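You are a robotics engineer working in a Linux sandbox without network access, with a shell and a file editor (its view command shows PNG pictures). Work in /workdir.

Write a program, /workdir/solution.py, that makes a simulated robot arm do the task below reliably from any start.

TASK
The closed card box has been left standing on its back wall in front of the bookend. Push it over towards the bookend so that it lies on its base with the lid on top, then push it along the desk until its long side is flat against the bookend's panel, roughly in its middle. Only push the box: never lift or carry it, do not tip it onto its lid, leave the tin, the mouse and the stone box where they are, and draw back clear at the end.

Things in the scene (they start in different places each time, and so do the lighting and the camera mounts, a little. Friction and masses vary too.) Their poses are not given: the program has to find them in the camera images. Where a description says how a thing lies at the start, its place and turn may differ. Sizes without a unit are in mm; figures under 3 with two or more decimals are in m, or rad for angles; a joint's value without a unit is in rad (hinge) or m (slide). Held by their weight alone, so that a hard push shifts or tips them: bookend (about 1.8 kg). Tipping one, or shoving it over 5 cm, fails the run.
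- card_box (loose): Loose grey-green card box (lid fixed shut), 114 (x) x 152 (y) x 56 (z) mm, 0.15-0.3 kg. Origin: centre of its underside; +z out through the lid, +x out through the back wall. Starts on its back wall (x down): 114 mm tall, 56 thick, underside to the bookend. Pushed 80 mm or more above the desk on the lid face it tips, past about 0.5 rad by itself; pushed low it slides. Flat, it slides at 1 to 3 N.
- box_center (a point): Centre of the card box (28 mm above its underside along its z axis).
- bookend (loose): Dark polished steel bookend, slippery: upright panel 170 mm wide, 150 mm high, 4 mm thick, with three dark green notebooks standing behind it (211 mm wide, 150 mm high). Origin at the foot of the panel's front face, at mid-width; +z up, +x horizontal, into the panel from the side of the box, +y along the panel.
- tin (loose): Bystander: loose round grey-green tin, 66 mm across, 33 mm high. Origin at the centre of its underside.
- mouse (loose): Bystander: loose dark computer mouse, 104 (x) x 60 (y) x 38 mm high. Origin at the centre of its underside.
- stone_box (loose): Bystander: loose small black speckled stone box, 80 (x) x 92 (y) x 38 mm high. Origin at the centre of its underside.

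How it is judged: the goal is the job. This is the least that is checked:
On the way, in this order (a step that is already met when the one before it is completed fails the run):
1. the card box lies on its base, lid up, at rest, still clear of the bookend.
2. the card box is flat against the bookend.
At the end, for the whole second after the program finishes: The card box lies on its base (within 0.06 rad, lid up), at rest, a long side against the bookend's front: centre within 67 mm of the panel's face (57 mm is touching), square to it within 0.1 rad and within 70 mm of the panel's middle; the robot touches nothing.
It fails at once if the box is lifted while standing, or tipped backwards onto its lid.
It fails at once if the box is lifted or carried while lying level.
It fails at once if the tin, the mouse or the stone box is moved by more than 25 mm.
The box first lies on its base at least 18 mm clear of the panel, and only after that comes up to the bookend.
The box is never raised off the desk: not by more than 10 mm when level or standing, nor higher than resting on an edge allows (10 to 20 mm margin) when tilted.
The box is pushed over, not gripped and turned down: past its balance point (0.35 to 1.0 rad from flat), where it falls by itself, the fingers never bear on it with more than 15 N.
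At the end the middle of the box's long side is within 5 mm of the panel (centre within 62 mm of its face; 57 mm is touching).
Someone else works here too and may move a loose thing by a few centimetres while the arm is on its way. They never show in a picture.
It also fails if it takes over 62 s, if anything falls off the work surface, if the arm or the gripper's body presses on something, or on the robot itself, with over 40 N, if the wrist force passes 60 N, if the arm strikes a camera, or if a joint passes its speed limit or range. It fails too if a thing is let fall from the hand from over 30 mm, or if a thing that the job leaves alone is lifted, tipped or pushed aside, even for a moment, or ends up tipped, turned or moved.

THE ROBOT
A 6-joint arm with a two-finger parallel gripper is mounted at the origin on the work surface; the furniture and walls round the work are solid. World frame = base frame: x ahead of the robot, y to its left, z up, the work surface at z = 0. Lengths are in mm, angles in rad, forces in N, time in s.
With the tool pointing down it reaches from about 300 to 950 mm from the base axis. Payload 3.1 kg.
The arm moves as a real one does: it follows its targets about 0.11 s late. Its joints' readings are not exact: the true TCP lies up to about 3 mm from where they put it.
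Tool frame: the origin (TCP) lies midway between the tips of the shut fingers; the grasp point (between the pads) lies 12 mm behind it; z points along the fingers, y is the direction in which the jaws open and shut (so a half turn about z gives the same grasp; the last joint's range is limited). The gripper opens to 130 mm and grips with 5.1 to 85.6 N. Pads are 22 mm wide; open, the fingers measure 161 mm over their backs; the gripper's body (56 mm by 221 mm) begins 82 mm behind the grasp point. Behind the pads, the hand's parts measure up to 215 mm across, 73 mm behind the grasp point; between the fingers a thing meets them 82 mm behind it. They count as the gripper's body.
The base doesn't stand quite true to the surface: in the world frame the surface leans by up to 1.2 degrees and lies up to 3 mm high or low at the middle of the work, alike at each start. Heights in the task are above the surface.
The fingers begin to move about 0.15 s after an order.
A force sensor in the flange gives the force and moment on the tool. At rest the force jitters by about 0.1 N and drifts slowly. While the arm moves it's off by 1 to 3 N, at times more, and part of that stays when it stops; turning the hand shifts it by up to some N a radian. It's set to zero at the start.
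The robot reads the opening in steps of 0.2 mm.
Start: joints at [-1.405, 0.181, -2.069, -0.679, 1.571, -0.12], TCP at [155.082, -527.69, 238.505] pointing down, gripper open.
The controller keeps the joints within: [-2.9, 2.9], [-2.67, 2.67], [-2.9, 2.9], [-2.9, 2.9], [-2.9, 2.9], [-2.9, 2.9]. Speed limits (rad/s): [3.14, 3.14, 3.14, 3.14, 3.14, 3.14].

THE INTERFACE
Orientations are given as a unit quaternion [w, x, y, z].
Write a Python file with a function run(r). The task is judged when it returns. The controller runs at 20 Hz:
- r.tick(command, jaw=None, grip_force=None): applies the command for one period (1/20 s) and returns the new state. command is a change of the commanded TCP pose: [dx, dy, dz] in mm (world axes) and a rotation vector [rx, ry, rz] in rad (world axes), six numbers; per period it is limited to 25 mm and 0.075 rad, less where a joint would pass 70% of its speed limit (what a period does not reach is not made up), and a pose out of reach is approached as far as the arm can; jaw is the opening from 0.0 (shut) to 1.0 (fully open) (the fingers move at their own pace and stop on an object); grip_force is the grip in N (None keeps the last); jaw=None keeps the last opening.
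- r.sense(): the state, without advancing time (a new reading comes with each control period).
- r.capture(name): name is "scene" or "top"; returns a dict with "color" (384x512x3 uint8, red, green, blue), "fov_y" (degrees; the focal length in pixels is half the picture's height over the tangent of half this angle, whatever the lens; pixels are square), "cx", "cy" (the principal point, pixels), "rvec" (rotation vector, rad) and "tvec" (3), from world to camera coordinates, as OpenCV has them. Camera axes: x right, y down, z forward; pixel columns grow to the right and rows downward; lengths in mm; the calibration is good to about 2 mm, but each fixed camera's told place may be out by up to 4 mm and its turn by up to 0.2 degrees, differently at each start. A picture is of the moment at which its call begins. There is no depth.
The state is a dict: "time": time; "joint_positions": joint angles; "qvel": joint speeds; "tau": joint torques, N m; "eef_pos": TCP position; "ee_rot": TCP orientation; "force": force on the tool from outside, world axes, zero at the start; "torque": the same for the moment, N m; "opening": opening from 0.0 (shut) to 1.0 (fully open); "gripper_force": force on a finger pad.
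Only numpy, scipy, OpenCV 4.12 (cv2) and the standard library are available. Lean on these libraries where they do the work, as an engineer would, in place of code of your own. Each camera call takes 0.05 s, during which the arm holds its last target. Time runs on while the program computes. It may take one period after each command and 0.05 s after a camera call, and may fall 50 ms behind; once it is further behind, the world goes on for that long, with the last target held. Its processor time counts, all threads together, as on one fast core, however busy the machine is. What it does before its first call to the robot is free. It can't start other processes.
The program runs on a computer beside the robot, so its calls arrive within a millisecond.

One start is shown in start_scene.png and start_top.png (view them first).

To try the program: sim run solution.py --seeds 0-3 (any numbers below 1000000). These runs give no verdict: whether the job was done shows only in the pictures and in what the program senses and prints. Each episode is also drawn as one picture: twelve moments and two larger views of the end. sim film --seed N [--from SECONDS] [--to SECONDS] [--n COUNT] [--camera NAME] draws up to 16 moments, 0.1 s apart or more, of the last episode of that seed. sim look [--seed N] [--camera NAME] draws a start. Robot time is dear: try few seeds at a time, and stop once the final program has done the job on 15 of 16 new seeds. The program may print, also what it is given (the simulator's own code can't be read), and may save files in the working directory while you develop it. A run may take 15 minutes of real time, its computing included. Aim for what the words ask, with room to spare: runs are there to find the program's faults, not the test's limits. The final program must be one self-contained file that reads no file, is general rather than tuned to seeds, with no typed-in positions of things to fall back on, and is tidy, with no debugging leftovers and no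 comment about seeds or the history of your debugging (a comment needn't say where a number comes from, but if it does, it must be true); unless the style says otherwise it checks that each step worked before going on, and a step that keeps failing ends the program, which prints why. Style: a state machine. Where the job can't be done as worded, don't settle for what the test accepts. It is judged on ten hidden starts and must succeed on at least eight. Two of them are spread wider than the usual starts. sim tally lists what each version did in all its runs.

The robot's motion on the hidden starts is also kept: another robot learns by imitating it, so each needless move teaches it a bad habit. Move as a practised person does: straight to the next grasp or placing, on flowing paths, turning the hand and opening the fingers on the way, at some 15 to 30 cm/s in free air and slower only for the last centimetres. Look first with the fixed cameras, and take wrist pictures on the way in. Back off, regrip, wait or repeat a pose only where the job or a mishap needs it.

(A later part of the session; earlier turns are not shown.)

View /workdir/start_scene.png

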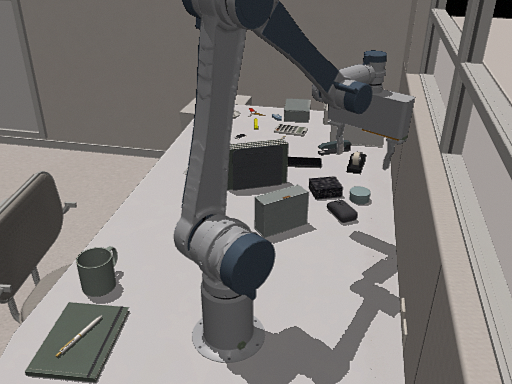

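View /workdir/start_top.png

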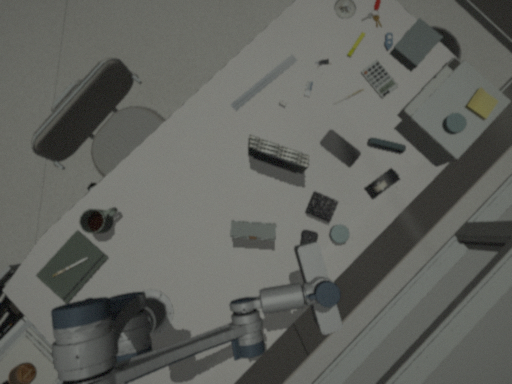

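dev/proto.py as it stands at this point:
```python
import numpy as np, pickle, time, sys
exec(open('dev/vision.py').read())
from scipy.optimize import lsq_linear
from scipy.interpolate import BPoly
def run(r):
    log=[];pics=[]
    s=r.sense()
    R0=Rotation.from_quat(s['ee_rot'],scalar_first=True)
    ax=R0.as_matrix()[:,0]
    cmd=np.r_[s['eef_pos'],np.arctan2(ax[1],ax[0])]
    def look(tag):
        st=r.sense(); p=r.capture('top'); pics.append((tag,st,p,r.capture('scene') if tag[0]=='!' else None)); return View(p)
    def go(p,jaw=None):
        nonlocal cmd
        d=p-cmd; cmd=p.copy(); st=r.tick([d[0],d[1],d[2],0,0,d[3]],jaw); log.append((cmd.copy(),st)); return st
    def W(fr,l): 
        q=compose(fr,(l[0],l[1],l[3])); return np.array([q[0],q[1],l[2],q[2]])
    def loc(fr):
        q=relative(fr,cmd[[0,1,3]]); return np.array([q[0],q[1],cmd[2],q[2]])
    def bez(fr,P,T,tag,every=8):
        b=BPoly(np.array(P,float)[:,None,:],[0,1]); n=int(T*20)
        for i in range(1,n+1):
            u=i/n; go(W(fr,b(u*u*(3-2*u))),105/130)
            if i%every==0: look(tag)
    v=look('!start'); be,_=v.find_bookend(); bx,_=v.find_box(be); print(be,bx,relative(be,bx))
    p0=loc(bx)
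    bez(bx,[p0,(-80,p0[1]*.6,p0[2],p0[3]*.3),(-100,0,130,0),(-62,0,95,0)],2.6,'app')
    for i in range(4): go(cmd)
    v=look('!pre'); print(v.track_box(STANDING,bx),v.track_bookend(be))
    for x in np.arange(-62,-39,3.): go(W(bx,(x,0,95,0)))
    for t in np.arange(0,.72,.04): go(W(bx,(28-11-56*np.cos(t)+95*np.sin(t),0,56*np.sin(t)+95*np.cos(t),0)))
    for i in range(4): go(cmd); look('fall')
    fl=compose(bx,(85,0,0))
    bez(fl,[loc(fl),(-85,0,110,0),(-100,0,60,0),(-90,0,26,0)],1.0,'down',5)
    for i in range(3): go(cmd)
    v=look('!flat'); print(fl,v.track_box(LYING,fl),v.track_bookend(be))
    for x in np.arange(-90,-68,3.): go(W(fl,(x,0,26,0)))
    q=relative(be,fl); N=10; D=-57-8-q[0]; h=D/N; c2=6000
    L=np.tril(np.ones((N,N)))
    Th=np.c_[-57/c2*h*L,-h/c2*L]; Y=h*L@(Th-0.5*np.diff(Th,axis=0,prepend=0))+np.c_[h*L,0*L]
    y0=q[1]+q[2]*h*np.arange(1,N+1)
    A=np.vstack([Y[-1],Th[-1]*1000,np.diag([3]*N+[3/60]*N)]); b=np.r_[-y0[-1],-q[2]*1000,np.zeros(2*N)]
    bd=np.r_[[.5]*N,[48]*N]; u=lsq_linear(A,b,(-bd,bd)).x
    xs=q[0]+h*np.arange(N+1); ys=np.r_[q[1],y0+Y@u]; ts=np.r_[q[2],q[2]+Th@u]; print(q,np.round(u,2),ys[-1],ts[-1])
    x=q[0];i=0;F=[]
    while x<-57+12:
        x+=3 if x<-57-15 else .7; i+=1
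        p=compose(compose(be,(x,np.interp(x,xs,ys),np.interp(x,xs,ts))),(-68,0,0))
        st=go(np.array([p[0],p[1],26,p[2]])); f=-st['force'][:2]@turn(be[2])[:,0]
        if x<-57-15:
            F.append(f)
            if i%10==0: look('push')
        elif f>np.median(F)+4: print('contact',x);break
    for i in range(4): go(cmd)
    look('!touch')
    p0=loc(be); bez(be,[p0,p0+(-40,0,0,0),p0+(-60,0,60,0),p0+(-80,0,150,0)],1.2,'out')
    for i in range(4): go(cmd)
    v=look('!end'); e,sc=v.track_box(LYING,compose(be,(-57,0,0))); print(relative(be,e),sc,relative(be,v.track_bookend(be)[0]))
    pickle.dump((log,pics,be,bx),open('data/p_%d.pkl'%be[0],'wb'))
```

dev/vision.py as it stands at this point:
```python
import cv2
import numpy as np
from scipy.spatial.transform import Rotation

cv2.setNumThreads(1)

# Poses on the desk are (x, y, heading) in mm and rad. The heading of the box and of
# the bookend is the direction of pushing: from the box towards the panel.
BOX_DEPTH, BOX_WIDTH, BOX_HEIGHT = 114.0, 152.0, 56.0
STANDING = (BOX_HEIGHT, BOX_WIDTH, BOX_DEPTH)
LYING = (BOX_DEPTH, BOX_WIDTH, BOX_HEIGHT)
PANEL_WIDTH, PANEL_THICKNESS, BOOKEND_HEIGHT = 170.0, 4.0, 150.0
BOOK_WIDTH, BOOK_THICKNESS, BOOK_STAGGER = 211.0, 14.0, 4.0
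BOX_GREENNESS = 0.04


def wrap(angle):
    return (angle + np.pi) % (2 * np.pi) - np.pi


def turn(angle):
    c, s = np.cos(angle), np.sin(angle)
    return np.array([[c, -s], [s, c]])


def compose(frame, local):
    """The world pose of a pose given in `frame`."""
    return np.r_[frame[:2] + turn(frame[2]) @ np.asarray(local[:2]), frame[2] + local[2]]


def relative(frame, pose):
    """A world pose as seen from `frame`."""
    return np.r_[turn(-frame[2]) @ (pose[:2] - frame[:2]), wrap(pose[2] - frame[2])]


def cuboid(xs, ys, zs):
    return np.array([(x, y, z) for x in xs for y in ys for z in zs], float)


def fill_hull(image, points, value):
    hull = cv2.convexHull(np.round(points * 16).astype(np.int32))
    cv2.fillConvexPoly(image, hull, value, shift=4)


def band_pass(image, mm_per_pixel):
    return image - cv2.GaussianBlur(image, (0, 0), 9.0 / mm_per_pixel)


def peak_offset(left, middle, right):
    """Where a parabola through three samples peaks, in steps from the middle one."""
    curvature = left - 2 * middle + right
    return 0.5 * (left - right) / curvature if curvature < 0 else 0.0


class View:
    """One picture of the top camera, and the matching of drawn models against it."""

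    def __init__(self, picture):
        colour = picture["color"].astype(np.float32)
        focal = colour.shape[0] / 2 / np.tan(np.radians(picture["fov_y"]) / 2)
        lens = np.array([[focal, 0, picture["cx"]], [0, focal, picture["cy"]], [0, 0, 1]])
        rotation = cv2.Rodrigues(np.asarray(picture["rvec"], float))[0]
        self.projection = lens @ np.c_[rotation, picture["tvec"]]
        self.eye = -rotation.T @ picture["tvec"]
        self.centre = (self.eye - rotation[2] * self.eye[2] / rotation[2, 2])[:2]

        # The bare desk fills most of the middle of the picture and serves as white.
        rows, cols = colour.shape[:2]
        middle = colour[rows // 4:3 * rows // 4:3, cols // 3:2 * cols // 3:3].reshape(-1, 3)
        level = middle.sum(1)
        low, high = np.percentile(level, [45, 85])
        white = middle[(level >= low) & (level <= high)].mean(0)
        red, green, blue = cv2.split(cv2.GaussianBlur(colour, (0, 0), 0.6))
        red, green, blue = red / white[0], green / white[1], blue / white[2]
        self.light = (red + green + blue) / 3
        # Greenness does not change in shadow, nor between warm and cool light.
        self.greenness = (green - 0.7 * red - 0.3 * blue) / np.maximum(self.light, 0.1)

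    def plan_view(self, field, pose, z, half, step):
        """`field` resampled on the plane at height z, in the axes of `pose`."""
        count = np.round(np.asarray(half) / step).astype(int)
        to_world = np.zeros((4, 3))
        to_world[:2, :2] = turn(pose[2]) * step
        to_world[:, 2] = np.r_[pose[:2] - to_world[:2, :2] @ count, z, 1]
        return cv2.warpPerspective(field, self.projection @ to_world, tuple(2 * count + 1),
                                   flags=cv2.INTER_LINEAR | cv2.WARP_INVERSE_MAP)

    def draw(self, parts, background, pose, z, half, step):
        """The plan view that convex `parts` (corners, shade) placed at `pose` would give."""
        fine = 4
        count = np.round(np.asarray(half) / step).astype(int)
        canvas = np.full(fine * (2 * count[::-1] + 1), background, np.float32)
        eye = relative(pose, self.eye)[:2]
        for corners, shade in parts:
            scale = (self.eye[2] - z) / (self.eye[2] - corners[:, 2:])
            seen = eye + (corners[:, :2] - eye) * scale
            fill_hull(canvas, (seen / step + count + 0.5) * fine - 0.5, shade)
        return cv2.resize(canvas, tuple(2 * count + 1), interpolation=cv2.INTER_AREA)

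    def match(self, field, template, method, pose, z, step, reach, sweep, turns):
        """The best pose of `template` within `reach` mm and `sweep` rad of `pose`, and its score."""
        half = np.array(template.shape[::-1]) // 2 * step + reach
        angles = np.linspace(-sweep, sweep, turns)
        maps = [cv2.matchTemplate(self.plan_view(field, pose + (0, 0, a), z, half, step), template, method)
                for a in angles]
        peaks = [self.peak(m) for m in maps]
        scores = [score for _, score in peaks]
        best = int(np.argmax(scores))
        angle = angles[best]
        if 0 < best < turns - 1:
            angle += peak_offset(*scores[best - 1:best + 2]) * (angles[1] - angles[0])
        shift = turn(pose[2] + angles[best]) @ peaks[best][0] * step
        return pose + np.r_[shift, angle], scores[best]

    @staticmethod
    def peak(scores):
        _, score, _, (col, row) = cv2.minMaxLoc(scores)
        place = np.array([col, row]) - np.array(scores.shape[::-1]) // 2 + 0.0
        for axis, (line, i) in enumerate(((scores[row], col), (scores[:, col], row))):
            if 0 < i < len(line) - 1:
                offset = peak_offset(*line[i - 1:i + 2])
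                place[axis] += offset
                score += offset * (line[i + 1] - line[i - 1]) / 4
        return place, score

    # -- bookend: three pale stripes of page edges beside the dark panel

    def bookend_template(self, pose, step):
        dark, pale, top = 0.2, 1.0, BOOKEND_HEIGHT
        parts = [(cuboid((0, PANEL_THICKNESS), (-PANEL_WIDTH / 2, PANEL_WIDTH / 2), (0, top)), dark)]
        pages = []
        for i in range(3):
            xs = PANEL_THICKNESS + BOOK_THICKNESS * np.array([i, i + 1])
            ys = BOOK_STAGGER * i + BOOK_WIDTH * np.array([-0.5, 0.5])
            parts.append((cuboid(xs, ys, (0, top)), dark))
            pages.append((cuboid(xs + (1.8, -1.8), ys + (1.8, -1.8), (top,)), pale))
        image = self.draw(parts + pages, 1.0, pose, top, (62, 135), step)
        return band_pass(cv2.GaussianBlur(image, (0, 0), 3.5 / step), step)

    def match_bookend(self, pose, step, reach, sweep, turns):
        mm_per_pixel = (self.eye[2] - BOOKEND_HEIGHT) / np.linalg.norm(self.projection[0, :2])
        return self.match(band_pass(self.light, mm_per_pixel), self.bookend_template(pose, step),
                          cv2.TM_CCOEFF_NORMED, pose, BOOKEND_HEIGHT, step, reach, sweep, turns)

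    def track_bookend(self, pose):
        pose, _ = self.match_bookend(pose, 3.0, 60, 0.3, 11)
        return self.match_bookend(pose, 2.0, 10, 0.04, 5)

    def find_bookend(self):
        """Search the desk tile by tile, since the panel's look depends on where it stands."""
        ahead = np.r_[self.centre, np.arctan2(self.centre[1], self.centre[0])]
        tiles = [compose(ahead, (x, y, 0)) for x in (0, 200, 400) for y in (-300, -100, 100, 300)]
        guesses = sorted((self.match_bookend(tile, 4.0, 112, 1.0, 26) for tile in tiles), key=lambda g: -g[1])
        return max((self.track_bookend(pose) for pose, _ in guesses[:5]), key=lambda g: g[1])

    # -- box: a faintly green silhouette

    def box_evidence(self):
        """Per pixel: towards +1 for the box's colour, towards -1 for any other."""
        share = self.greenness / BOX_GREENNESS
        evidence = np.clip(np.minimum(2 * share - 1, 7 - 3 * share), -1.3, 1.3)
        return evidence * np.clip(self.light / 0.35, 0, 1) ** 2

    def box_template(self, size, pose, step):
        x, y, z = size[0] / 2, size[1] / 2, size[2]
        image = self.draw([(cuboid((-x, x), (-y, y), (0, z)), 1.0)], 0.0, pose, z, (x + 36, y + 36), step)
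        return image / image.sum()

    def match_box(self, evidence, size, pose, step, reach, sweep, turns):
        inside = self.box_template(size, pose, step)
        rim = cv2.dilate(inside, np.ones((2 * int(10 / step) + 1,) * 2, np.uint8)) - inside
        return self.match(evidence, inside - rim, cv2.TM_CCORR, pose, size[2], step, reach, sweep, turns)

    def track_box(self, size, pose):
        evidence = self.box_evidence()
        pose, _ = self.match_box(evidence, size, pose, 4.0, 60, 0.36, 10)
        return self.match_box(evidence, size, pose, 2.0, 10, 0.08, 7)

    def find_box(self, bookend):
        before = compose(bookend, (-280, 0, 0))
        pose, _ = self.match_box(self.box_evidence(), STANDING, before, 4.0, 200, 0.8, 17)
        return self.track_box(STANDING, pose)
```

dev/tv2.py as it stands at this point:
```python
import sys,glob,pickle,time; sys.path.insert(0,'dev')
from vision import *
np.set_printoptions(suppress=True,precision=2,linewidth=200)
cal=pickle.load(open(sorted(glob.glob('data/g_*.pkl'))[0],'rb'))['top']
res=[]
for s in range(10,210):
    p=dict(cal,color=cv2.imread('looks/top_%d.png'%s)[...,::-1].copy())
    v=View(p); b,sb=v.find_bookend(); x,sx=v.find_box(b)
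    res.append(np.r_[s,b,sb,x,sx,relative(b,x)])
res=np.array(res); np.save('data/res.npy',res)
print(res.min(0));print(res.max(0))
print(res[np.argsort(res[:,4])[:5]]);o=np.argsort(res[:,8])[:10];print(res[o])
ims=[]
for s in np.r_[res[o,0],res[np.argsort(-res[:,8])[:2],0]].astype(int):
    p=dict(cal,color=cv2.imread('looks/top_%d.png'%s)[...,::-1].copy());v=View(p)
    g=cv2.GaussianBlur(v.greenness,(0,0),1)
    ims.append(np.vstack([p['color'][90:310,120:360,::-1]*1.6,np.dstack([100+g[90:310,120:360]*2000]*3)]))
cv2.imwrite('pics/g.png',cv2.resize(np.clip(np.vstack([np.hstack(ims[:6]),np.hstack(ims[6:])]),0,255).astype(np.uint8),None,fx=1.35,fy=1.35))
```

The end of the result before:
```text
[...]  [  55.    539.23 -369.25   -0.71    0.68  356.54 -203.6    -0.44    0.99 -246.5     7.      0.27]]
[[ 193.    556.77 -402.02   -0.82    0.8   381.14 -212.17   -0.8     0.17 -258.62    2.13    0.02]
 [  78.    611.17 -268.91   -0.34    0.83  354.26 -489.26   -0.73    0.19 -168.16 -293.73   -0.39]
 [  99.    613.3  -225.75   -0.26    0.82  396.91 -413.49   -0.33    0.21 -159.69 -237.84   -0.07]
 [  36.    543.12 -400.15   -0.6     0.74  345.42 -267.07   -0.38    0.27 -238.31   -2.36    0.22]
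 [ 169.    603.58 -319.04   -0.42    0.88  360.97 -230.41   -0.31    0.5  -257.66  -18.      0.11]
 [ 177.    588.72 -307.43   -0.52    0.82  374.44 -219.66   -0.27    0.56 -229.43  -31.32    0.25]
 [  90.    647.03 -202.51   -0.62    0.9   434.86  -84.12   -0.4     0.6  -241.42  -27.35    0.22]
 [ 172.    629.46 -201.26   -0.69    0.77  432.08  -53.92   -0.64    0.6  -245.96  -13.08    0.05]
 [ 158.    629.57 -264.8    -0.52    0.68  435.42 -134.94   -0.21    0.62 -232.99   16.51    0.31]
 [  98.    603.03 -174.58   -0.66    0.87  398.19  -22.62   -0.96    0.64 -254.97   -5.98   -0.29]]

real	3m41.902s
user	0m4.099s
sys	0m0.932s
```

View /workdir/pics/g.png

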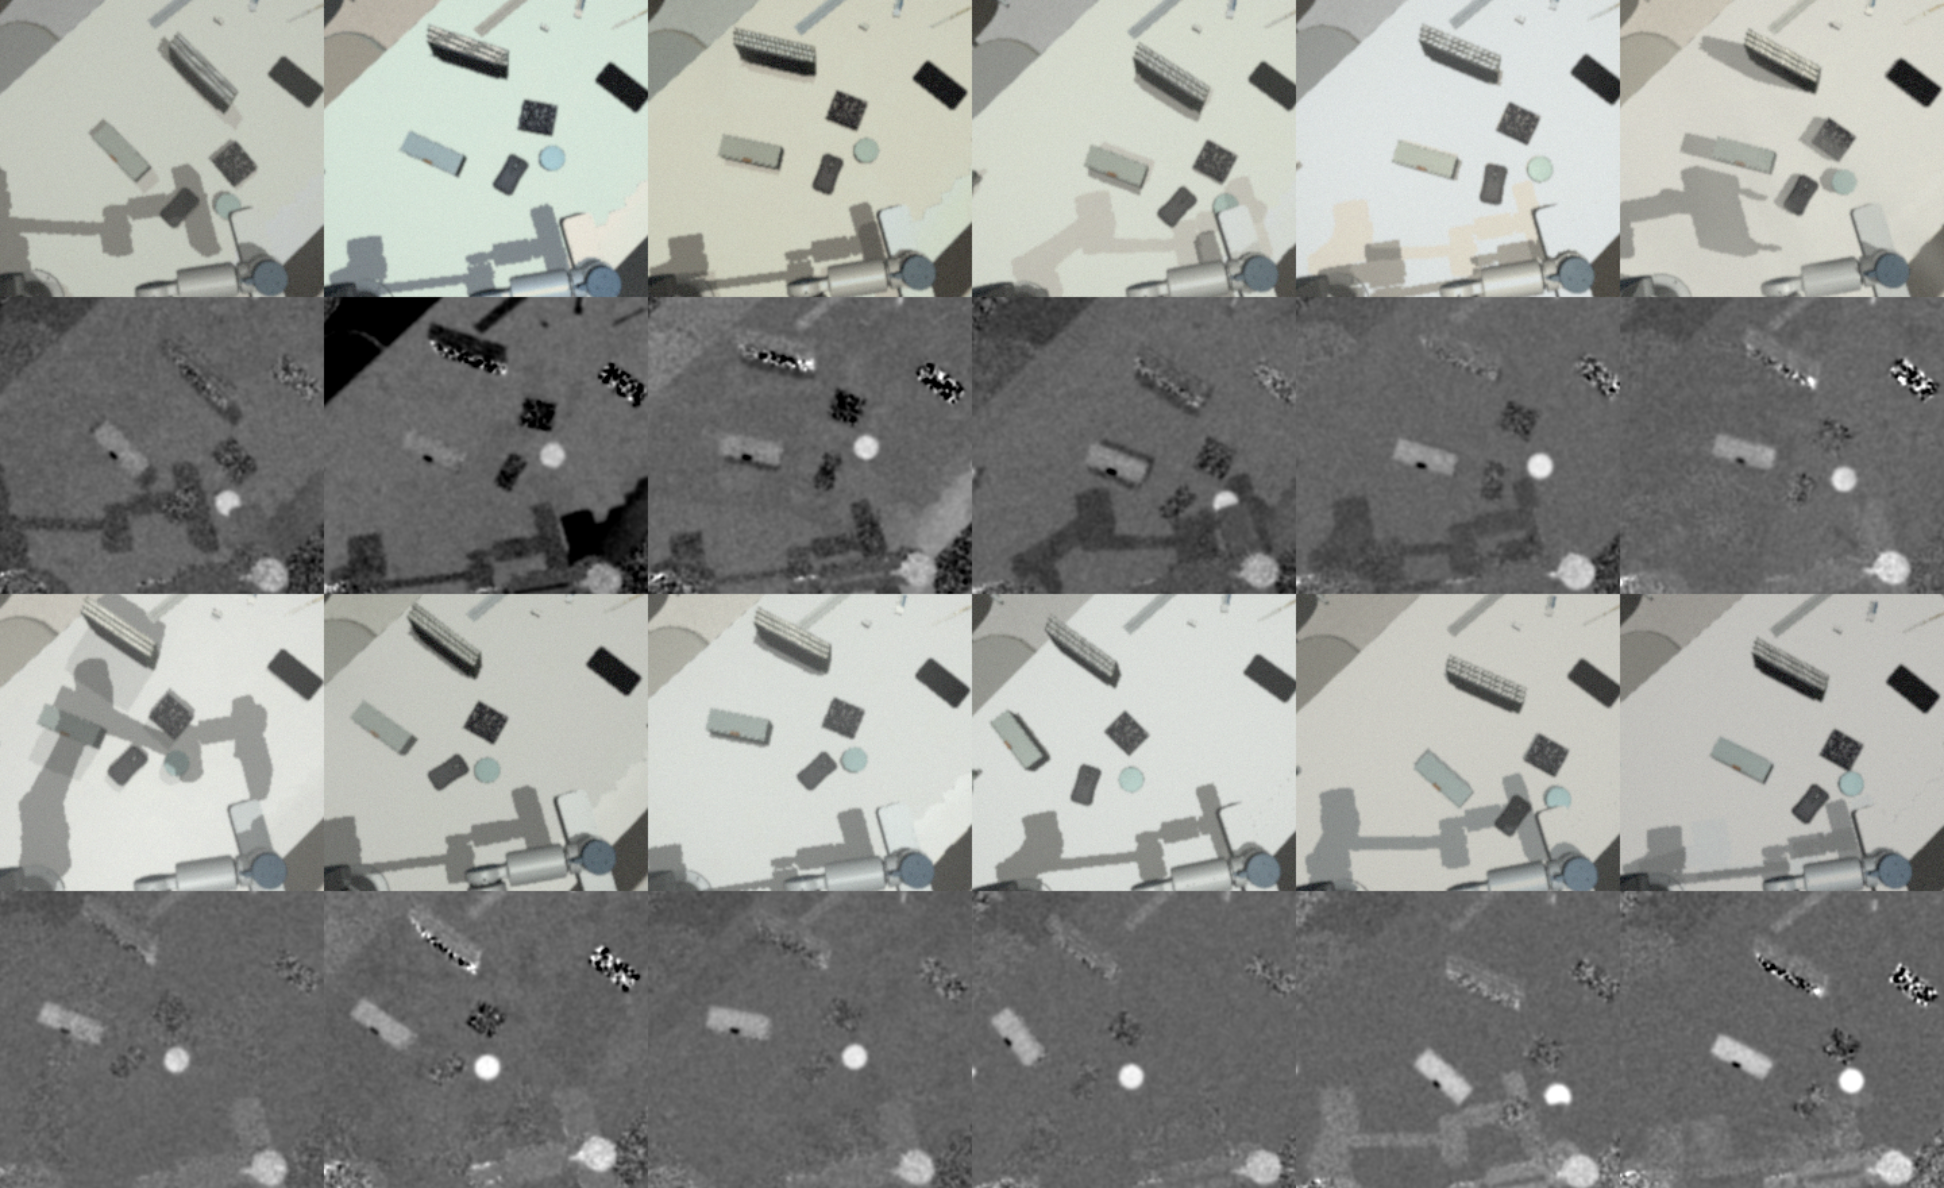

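```bash
cd /workdir; python3 - <<'E'
s=open('dev/vision.py').read()
s=s.replace("BOX_GREENNESS = 0.04\n","""BOX_GREENNESS = 0.04  # by how much the box is greener than a grey thing
BYSTANDERS = {"stone box": (80.0, 92.0, 38.0), "mouse": (104.0, 60.0, 38.0), "tin": (66.0, 66.0, 33.0)}
""")
s=s.replace("""np.maximum(self.light, 0.1)
""","""np.maximum(self.light, 0.1)
        self.redness = (red - blue) / np.maximum(self.light, 0.3)
        self.visible = np.ones_like(self.light)
""")
s=s[:s.index("    # -- box:")]+'''    # -- box: a faintly green silhouette with an orange catch

    def box_evidence(self, colour):
        """Per pixel: +1 for the box's `colour` (greenness, light), -1 for the lit or shaded desk."""
        greenness, light = colour
        unlike_shade = 1 + 2 * (self.greenness - greenness) / BOX_GREENNESS
        green, dim = greenness / 0.01 ** 2, (1 - light) / 0.06 ** 2
        unlike_desk = ((green * (2 * self.greenness - greenness) + dim * (1 + light - 2 * self.light))
                       / (green * greenness + dim * (1 - light)))
        unlike_tin = 5 - 2 * unlike_shade
        evidence = np.clip(np.minimum(np.minimum(unlike_shade, unlike_desk), unlike_tin), -1, 1)
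        return (evidence * np.clip(self.light / 0.35, 0, 1) ** 2 * self.visible).astype(np.float32)

    def silhouette(self, size, pose, step):
        x, y, z = size[0] / 2, size[1] / 2, size[2]
        return self.draw([(cuboid((-x, x), (-y, y), (0, z)), 1.0)], 0.0, pose, z, (x + 36, y + 36), step)

    def match_solid(self, evidence, size, pose, step, reach, sweep, turns):
        inside = self.silhouette(size, pose, step)
        rim = cv2.dilate(inside, np.ones((2 * int(10 / step) + 1,) * 2, np.uint8)) - inside
        template = (inside - rim) / (inside + rim).sum()
        return self.match(evidence, template, cv2.TM_CCORR, pose, size[2], step, reach, sweep, turns)

    def track_box(self, size, pose, colour):
        evidence = self.box_evidence(colour)
        pose, _ = self.match_solid(evidence, size, pose, 4.0, 60, 0.36, 10)
        return self.match_solid(evidence, size, pose, 2.0, 10, 0.08, 7)

    def catch_contrast(self, pose):
        """How much redder than the rest the standing box is where its catch should be."""
        face = self.plan_view(self.redness, pose, BOX_DEPTH, (28, 60), 4.0)
        return float(cv2.blur(face, (2, 4))[12:19, :4].max() - np.median(face))

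    def box_colour(self, pose):
        greenness, light = (self.plan_view(f, pose, BOX_DEPTH, (18, 64), 3.0) for f in (self.greenness, self.light))
        return float(np.median(greenness)), float(np.clip(np.percentile(light, 80), 0.7, 0.88))

    def find_box(self, bookend):
        """The standing box in front of `bookend`: its pose, score and colour in this light."""
        before = compose(bookend, (-280, 0, 0))
        found = []
        for greenness in (0.045, 0.025, 0.005):
            pose, _ = self.match_solid(self.box_evidence((greenness, 0.78)), STANDING, before, 4.0, 180, 0.8, 17)
            colour = self.box_colour(pose)
            found.append(self.track_box(STANDING, pose, colour) + (colour,))
        return max(found, key=lambda f: f[1] + min(self.catch_contrast(f[0]), 0.3))

    # -- bystanders

    def find_bystanders(self, around, colour):
        dark = np.clip((0.6 - self.light) / 0.25, -1, 1) * self.visible
        rough = cv2.blur(np.abs(self.light - cv2.medianBlur(self.light, 5)), (3, 3))
        speckled = np.minimum(dark, np.clip(rough / 0.008 - 1, -1, 1))
        green = np.clip((self.greenness - colour[0]) / 0.03, -1, 1) * np.clip(self.light / 0.4, 0, 1) ** 2
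        out = {}
        for name, evidence, sweep, turns in (("stone box", speckled, 1.45, 14), ("mouse", dark, 1.45, 14), ("tin", green, 0, 1)):
            size = BYSTANDERS[name]
            pose, _ = self.match_solid(evidence, size, around, 5.0, 260, sweep, turns)
            out[name] = self.match_solid(dark if name == "stone box" else evidence, size, pose, 3.0, 15, 0.2, 5)
            if name == "stone box":
                c = np.c_[out[name][0][:2] + cuboid((-40, 40), (-46, 46), (0,))[:, :2] @ turn(out[name][0][2]).T, [38] * 4, [1] * 4] @ self.projection.T
                dark = dark.copy(); fill_hull(dark, c[:, :2] / c[:, 2:], -1)
        return out
'''
open('dev/vision.py','w').write(s)
E
cat > dev/tv2.py <<'E'
import sys,glob,pickle,time; sys.path.insert(0,'dev')
from vision import *
np.set_printoptions(suppress=True,precision=2,linewidth=200)
cal=pickle.load(open(sorted(glob.glob('data/g_*.pkl'))[0],'rb'))['top']
res=[];BY=[]
for s in range(10,210):
    p=dict(cal,color=cv2.imread('looks/top_%d.png'%s)[...,::-1].copy())
    v=View(p); b,sb=v.find_bookend(); x,sx,col=v.find_box(b)
    res.append(np.r_[s,b,sb,x,sx,relative(b,x),col[0]*100,col[1],v.catch_contrast(x)])
    by=v.find_bystanders(compose(b,(-200,0,0)),col); BY.append([np.r_[relative(b,q),sc] for q,sc in by.values()])
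res=np.array(res); np.save('data/res.npy',res);BY=np.array(BY);np.save('data/by.npy',BY)
print(res.min(0));print(res.max(0))
o=np.argsort(res[:,8])[:10];print(res[o]);print(res[np.argsort(res[:,-1])[:4]])
for k in range(3): print(np.percentile(BY[:,k],[0,2,10,50,90,98,100],axis=0))
def proj(v,pose,c):
    w=np.c_[pose[:2]+c[:,:2]@turn(pose[2]).T,c[:,2],np.ones(len(c))]@v.projection.T
    return w[:,:2]/w[:,2:]
ims=[]
for i in np.r_[o,26,68,89,183,10]:
    p=dict(cal,color=cv2.imread('looks/top_%d.png'%res[i,0])[...,::-1].copy());v=View(p)
    im=cv2.resize(np.clip(p['color'][...,::-1]*1.6,0,255).astype(np.uint8),None,fx=2,fy=2,interpolation=cv2.INTER_CUBIC)
    b=res[i,1:4]
    L=[(res[i,5:8],STANDING)]+[(compose(b,BY[i,k]),sz) for k,sz in enumerate(BYSTANDERS.values())]
    for pose,sz in L:
        c=cuboid((-sz[0]/2,sz[0]/2),(-sz[1]/2,sz[1]/2),(sz[2],))
        cv2.polylines(im,[cv2.convexHull(np.round(((proj(v,pose,c)+.5)*2-.5)*16).astype(np.int32))],True,(0,0,255),1,cv2.LINE_AA,4)
    ims.append(im[180:560,280:700])
cv2.imwrite('pics/g.png',np.vstack([np.hstack(ims[5*j:5*j+5]) for j in range(3)]))
E
python3 dev/tv2.py
```

View /workdir/pics/g.png

```text
[  10.    468.4  -513.23   -0.88    0.62  245.19 -395.41   -1.14    0.54 -259.87  -40.53   -0.3     1.2     0.7     0.15]
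[ 209.    685.78 -170.18   -0.22    0.93  512.29   -8.76    0.06    0.71 -225.12   39.89    0.31    5.46    0.87    0.42]
[[  98.    603.03 -174.58   -0.66    0.87  398.38  -23.42   -0.94    0.54 -254.33   -6.49   -0.28    3.51    0.79    0.23]
 [  20.    566.78 -345.94   -0.52    0.79  336.66 -257.48   -0.21    0.54 -243.77  -36.79    0.3     3.55    0.7     0.22]
 [  94.    628.7  -258.45   -0.86    0.89  448.57  -89.58   -0.61    0.56 -245.39  -27.36    0.26    3.84    0.7     0.26]
 [  90.    647.03 -202.51   -0.62    0.9   434.43  -85.33   -0.4     0.56 -241.06  -28.58    0.22    2.8     0.73    0.15]
 [ 208.    672.35 -252.97   -0.53    0.78  480.59 -128.8    -0.26    0.56 -228.24    9.98    0.28    4.01    0.77    0.41]
 [  21.    618.01 -255.02   -0.85    0.72  483.12  -57.13   -1.07    0.56 -237.62   29.88   -0.22    3.33    0.78    0.24]
 [ 132.    600.12 -274.33   -0.34    0.82  379.85 -200.89   -0.06    0.58 -232.16   -3.98    0.28    3.84    0.7     0.29]
 [  15.    630.55 -178.16   -0.84    0.78  452.59   -8.76   -0.93    0.58 -244.9   -19.77   -0.08    3.72    0.81    0.23]
 [ 131.    613.86 -263.44   -0.8     0.78  452.67  -64.32   -0.76    0.59 -255.21   22.41    0.04    3.87    0.75    0.32]
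 [ 117.    586.81 -461.12   -0.66    0.75  390.39 -321.66   -0.71    0.59 -240.72   -9.2    -0.06    3.81    0.7     0.25]]
[[ 177.    588.72 -307.43   -0.52    0.82  373.13 -219.18   -0.27    0.66 -230.81  -31.57    0.26    2.55    0.8     0.15]
 [  90.    647.03 -202.51   -0.62    0.9   434.43  -85.33   -0.4     0.56 -241.06  -28.58    0.22    2.8     0.73    0.15]
 [ 190.    515.17 -418.47   -0.47    0.76  315.81 -288.66   -0.69    0.65 -236.64   24.51   -0.21    2.97    0.81    0.16]
 [ 197.    635.89 -259.21   -0.53    0.8   437.23 -113.6    -0.82    0.68 -245.09   24.44   -0.29    2.67    0.79    0.17]]
[[ -92.39 -220.34   -1.47    0.28]
 [ -90.41 -218.68   -0.15    0.56]
 [ -87.33 -216.49   -0.12    0.6 ]
 [ -77.96 -208.5    -0.      0.78]
 [ -71.19 -198.81    0.13    0.82]
 [ -69.5  -195.8     0.14    0.83]
 [ -64.95 -194.33    1.46    0.83]]
[[-553.87 -293.43   -1.65    0.31]
 [-534.05 -220.23   -1.49    0.42]
 [-496.16 -215.05   -1.39    0.5 ]
 [-231.01 -200.77    0.02    0.61]
 [ -72.5   108.34    1.45    0.69]
 [  37.56  223.16    1.55    0.73]
 [ 130.44  275.18    1.65    0.76]]
[[-447.68 -275.91   -0.2     0.15]
 [-270.14 -275.85   -0.2     0.16]
 [-254.15 -275.71   -0.2     0.18]
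 [-172.99 -270.29    0.02    0.4 ]
 [-155.83   68.26    0.2     0.58]
 [-149.81   87.22    0.2     0.6 ]
 [-148.73  273.69    0.2     0.62]]
```

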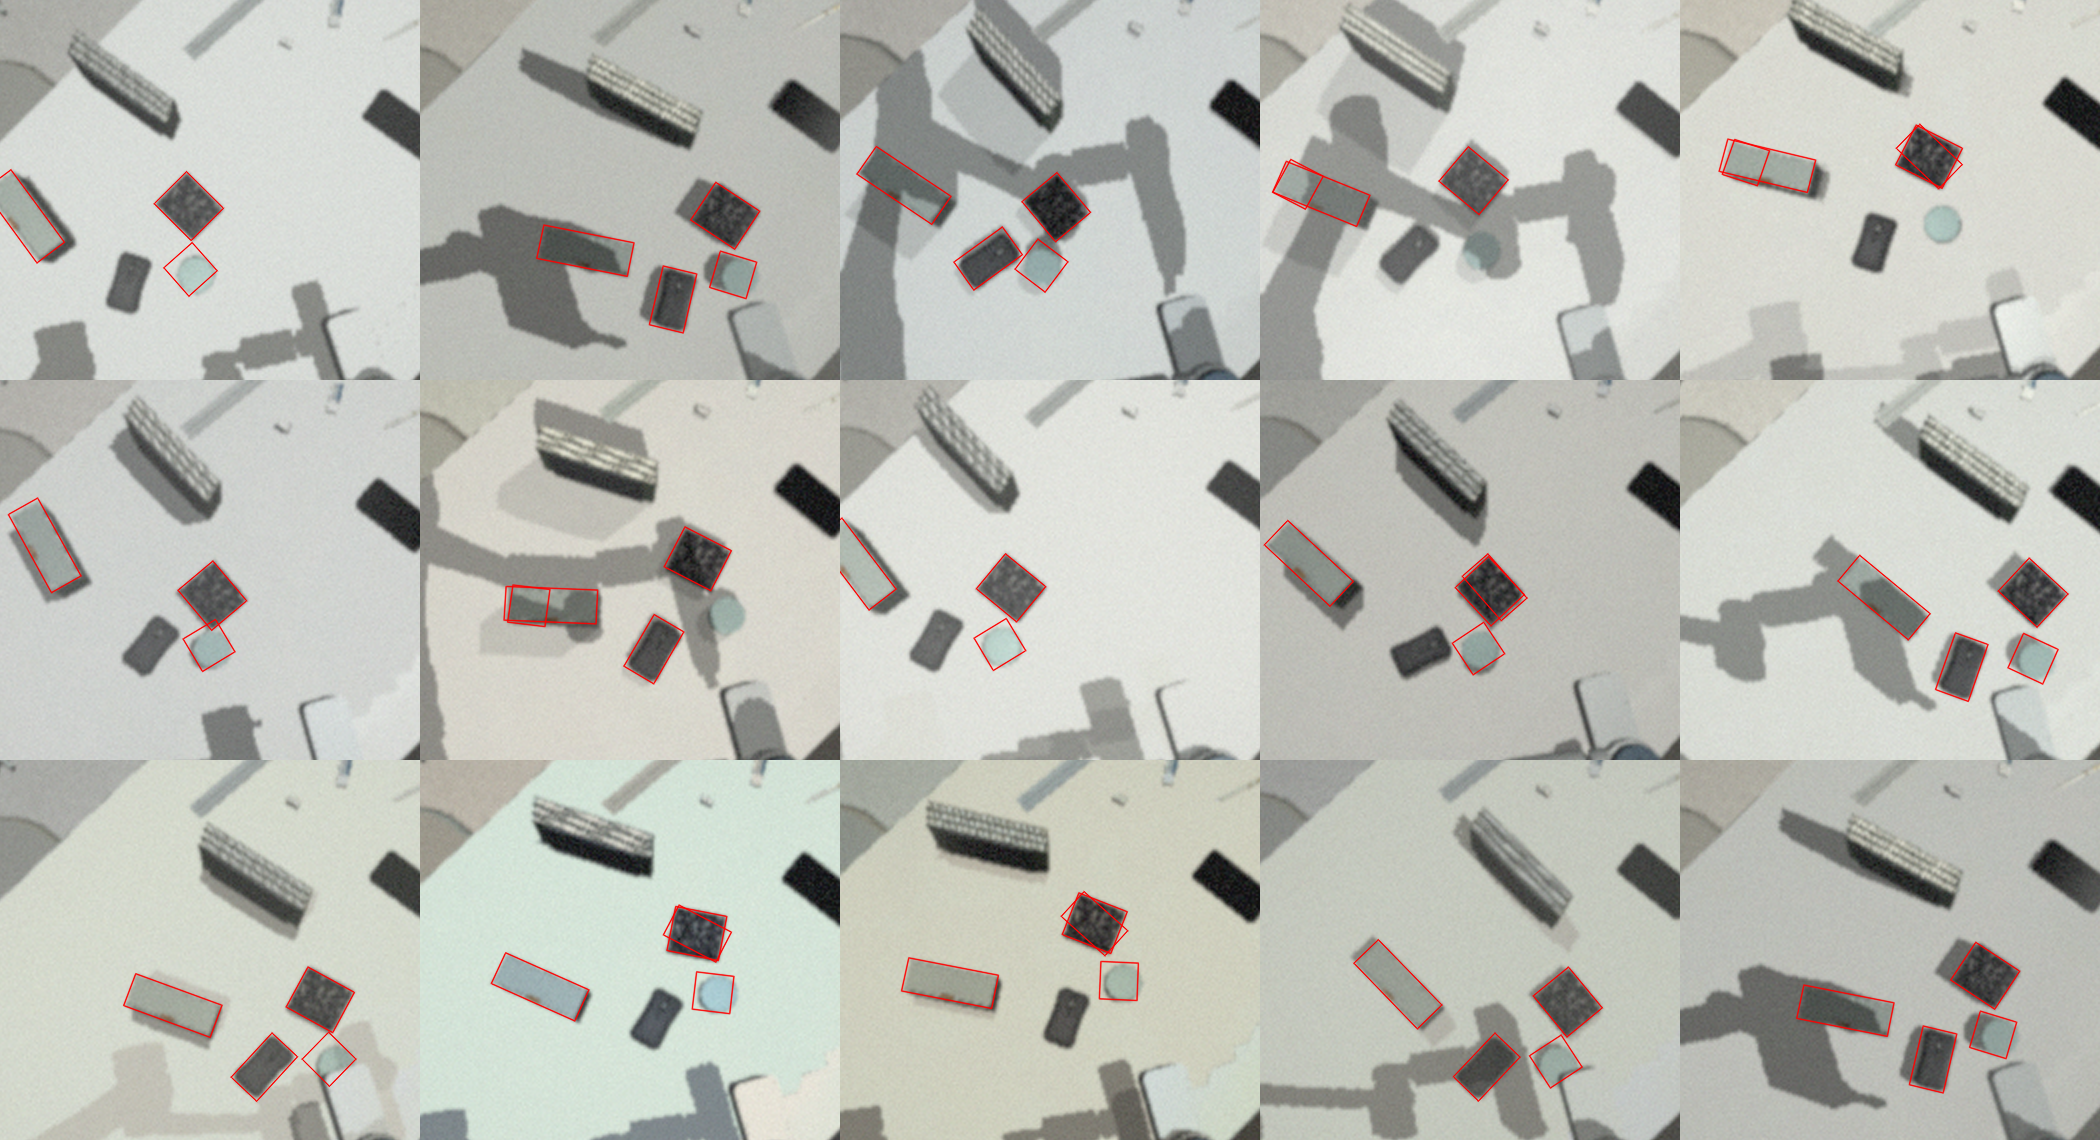

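```bash
cd /workdir; cat > dev/kin.py <<'E'
import sys,glob,pickle; sys.path.insert(0,'dev')
from vision import *
np.set_printoptions(suppress=True,precision=2,linewidth=200)
log,pics,be,bx=pickle.load(open('data/p_678.pkl','rb'))
print(pics[0][1]['eef_pos'])
for c,st in log[:4]+log[4:64:3]+log[70::15]:
    print('%.2f'%st['time'],c,st['eef_pos'],'r %.0f'%np.hypot(*st['eef_pos'][:2]),st['joint_positions'],st['qvel'])
Q=[];P=[]
for f in glob.glob('data/p_*.pkl'):
    for c,st in pickle.load(open(f,'rb'))[0]: Q.append(st['joint_positions']);P.append(st['eef_pos'])
Q=np.array(Q);P=np.array(P)
u=P[:,0]*np.cos(Q[:,0])+P[:,1]*np.sin(Q[:,0]); w=-P[:,0]*np.sin(Q[:,0])+P[:,1]*np.cos(Q[:,0])
print('offset',w.mean(),w.std())
for sg in(1,-1):
  a=Q[:,1];b=Q[:,1]+sg*Q[:,2]
  A=np.c_[np.sin(a),np.cos(a),np.sin(b),np.cos(b),np.ones(len(a))]
  for y in(u,P[:,2]):
    x=np.linalg.lstsq(A,y,rcond=None)[0];print(sg,x,np.std(A@x-y))
# hand outline overlay
ims=[]
for f in sorted(glob.glob('data/p_*.pkl')):
  pics=pickle.load(open(f,'rb'))[1]
  for tag,st,p,sc in [pics[i] for i in (0,4,7,15,-1)]:
    v=View(p); ax=Rotation.from_quat(st['ee_rot'],scalar_first=True).as_matrix()[:,0]; h=np.arctan2(ax[1],ax[0]); e=st['eef_pos']
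    im=cv2.resize(np.clip(p['color'][...,::-1]*1.6,0,255).astype(np.uint8),None,fx=3,fy=3,interpolation=cv2.INTER_CUBIC)
    t=np.linspace(0,6.28,20)
    for c,col in((cuboid((-28,28),(-110,110),(94,190)),(0,0,255)),(np.c_[36*np.cos(t),36*np.sin(t),330+0*t],(0,255,0))):
        w=np.c_[e[:2]+c[:,:2]@turn(h).T,c[:,2]+e[2],np.ones(len(c))]@v.projection.T; w=w[:,:2]/w[:,2:]
        cv2.polylines(im,[cv2.convexHull(np.round(((w+.5)*3-.5)*16).astype(np.int32))],True,col,1,cv2.LINE_AA,4)
    cx,cy=(w.mean(0)*3).astype(int); ims.append(im[cy-190:cy+190,cx-190:cx+190])
cv2.imwrite('pics/g.png',np.vstack([np.hstack(ims[:5]),np.hstack(ims[5:])]))
E
python3 dev/kin.py
```

View /workdir/pics/g.png

```text
[ 156.44 -526.67  235.8 ]
0.28 [ 156.49 -525.41  235.8    -1.28] [ 156.44 -526.7   235.82] r 549 [-1.4   0.18 -2.07 -0.68  1.57 -0.12] [ 0.  0.  0. -0.  0. -0.]
0.33 [ 156.67 -521.68  235.79   -1.28] [ 156.42 -526.65  235.92] r 549 [-1.4   0.18 -2.07 -0.68  1.57 -0.12] [-0.   -0.03 -0.01  0.01 -0.   -0.  ]
0.38 [ 156.99 -515.62  235.77   -1.28] [ 156.24 -525.89  236.93] r 549 [-1.4   0.18 -2.07 -0.68  1.57 -0.12] [-0.   -0.11 -0.11 -0.05  0.    0.  ]
0.42 [ 157.5  -507.36  235.71   -1.27] [ 155.51 -522.64  237.56] r 545 [-1.4   0.17 -2.08 -0.68  1.57 -0.12] [-0.   -0.19 -0.24 -0.06 -0.01 -0.01]
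0.47 [ 158.25 -497.03  235.58   -1.27] [ 154.08 -516.89  237.73] r 539 [-1.4   0.16 -2.09 -0.68  1.57 -0.12] [ 0.07 -0.26 -0.34 -0.08 -0.27 -0.01]
0.62 [ 162.61 -455.22  234.55   -1.25] [ 155.93 -486.4   237.79] r 511 [-1.39  0.11 -2.16 -0.7   1.57 -0.12] [ 0.15 -0.47 -0.57 -0.1   0.    0.  ]
0.82 [ 171.64 -400.68  231.85   -1.22] [ 162.06 -439.12  236.74] r 468 [-1.36  0.02 -2.26 -0.71  1.57 -0.12] [ 0.27 -0.57 -0.64 -0.06  0.05  0.1 ]
0.97 [ 186.91 -338.03  226.69   -1.18] [ 173.45 -383.07  233.57] r 421 [-1.3  -0.08 -2.37 -0.72  1.57 -0.09] [ 0.49 -0.71 -0.72 -0.02  0.    0.28]
1.18 [ 209.23 -271.85  218.62   -1.15] [ 198.25 -304.58  226.53] r 363 [-1.18 -0.21 -2.49 -0.72  1.57 -0.02] [ 0.38 -0.34 -0.32  0.   -0.11  0.22]
1.32 [ 238.26 -206.39  207.58   -1.12] [ 217.22 -253.21  219.08] r 334 [-1.06 -0.27 -2.56 -0.72  1.57  0.09] [ 1.13 -0.42 -0.48 -0.01 -0.02  0.91]
1.48 [ 272.57 -145.3   193.95   -1.08] [ 248.59 -189.4   206.9 ] r 313 [-0.86 -0.3  -2.62 -0.75  1.57  0.25] [ 1.49  0.02 -0.33 -0.36  0.01  1.21]
1.68 [309.82 -91.49 178.52  -1.06] [ 286.99 -125.61  191.99] r 313 [-0.62 -0.26 -2.66 -0.84  1.57  0.45] [ 0.98  0.47 -0.08 -0.6  -0.05  0.95]
1.82 [347.17 -46.97 162.31  -1.03] [322.17 -78.47 177.56] r 332 [-0.44 -0.15 -2.67 -0.95  1.57  0.61] [ 1.16  0.86 -0.   -0.81 -0.04  0.99]
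1.98 [381.76 -12.76 146.43  -1.02] [356.34 -36.63 159.98] r 358 [-0.29 -0.02 -2.65 -1.06  1.57  0.74] [ 0.84  0.88  0.22 -0.66 -0.    0.72]
2.17 [411.21  11.14 131.9   -1.  ] [390.    -5.41 143.84] r 390 [-0.18  0.11 -2.61 -1.15  1.57  0.83] [ 0.46  0.64  0.27 -0.37  0.    0.39]
2.33 [434.05  25.65 119.49  -1.  ] [416.47  15.52 130.53] r 417 [-0.12  0.2  -2.56 -1.19  1.57  0.88] [ 0.31  0.55  0.28 -0.26  0.    0.24]
2.52 [449.89  32.53 109.66  -0.99] [440.48  29.31 116.47] r 441 [-0.08  0.28 -2.52 -1.23  1.57  0.91] [ 0.08  0.2   0.11 -0.11 -0.    0.05]
2.67 [459.45  34.08 102.51  -0.99] [451.54  32.55 109.98] r 453 [-0.07  0.32 -2.5  -1.25  1.57  0.92] [ 0.04  0.25  0.13 -0.12 -0.    0.02]
2.83 [464.26  32.87  97.87  -0.99] [459.55  32.81 103.6 ] r 461 [-0.07  0.35 -2.49 -1.27  1.57  0.92] [ 0.    0.16  0.06 -0.09 -0.   -0.  ]
3.02 [466.1   31.27  95.46  -0.99] [463.68  31.89  99.36] r 465 [-0.07  0.37 -2.48 -1.28  1.57  0.91] [-0.02  0.05  0.01 -0.04 -0.   -0.02]
3.17 [466.39  30.87  95.    -0.99] [464.77  30.56  97.95] r 466 [-0.08  0.38 -2.48 -1.28  1.57  0.91] [-0.01  0.02  0.   -0.02 -0.   -0.01]
3.33 [466.39  30.87  95.    -0.99] [465.    30.1   97.76] r 466 [-0.08  0.38 -2.48 -1.28  1.57  0.91] [-0.  0.  0. -0.  0. -0.]
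3.58 [469.7   25.87  95.    -0.99] [465.8   28.98  97.88] r 467 [-0.08  0.38 -2.48 -1.28  1.57  0.91] [-0.06  0.02  0.05 -0.   -0.   -0.06]
3.73 [474.66  18.36  95.    -0.99] [470.76  22.31  98.28] r 471 [-0.09  0.38 -2.47 -1.28  1.57  0.9 ] [-0.1   0.03  0.08  0.07  0.   -0.1 ]
4.17 [492.4   -8.5  105.59  -0.99] [486.28  -2.53 104.35] r 486 [-0.14  0.38 -2.42 -1.22  1.57  0.84] [-0.13 -0.05  0.15  0.2  -0.   -0.11]
5.08 [518.86 -48.55 109.08  -0.99] [517.48 -49.39 111.84] r 520 [-0.22  0.39 -2.32 -1.14  1.57  0.77] [-0.01  0.   -0.   -0.   -0.01  0.  ]
5.97 [496.22 -14.28  42.85  -0.99] [496.13 -14.42  61.08] r 496 [-0.16  0.52 -2.43 -1.38  1.57  0.82] [ 0.02  0.47 -0.11 -0.57  0.    0.02]
6.92 [507.73 -31.7   26.    -0.99] [502.53 -27.59  28.73] r 503 [-0.19  0.63 -2.42 -1.48  1.57  0.8 ] [-0.09  0.01  0.11  0.1  -0.   -0.08]
7.72 [525.23 -78.68  26.    -0.81] [520.66 -73.93  28.5 ] r 526 [-0.27  0.64 -2.35 -1.42  1.57  0.57] [-0.09  0.02  0.11  0.08 -0.   -0.3 ]
8.53 [ 553.48 -114.4    26.     -0.71] [ 547.75 -111.3    28.65] r 559 [-0.32  0.65 -2.26 -1.34  1.57  0.4 ] [-0.05  0.03  0.14  0.11 -0.   -0.14]
9.32 [ 574.43 -130.77   26.     -0.69] [ 571.87 -130.95   28.67] r 587 [-0.34  0.67 -2.18 -1.28  1.57  0.35] [-0.    0.01  0.04  0.03 -0.   -0.01]
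10.07 [ 582.6  -137.38   26.     -0.69] [ 580.03 -137.43   28.63] r 596 [-0.34  0.68 -2.15 -1.26  1.57  0.34] [-0.    0.01  0.02  0.04 -0.   -0.01]
10.97 [ 553.95 -113.94   49.87   -0.69] [ 560.37 -119.93   41.81] r 573 [-0.33  0.63 -2.21 -1.27  1.57  0.36] [ 0.06 -0.26 -0.17  0.05 -0.12  0.05]
11.82 [521.22 -87.17 176.    -0.69] [519.75 -87.   177.76] r 527 [-0.29  0.25 -2.22 -0.9   1.57  0.39] [-0.   -0.05  0.03  0.1  -0.01  0.  ]
offset 65.89240879702064 0.47300914284153833
1 [-52.13 401.67 -65.35 326.35 213.07] 4.060378334596535
1 [-414.45  155.67 -245.3    30.99  -84.52] 7.31664860072497
-1 [467.71  -1.3  349.73  -3.54 188.4 ] 0.43185088293496926
-1 [ -1.29 468.36   0.45 346.41  -5.1 ] 0.33554849996105235
```

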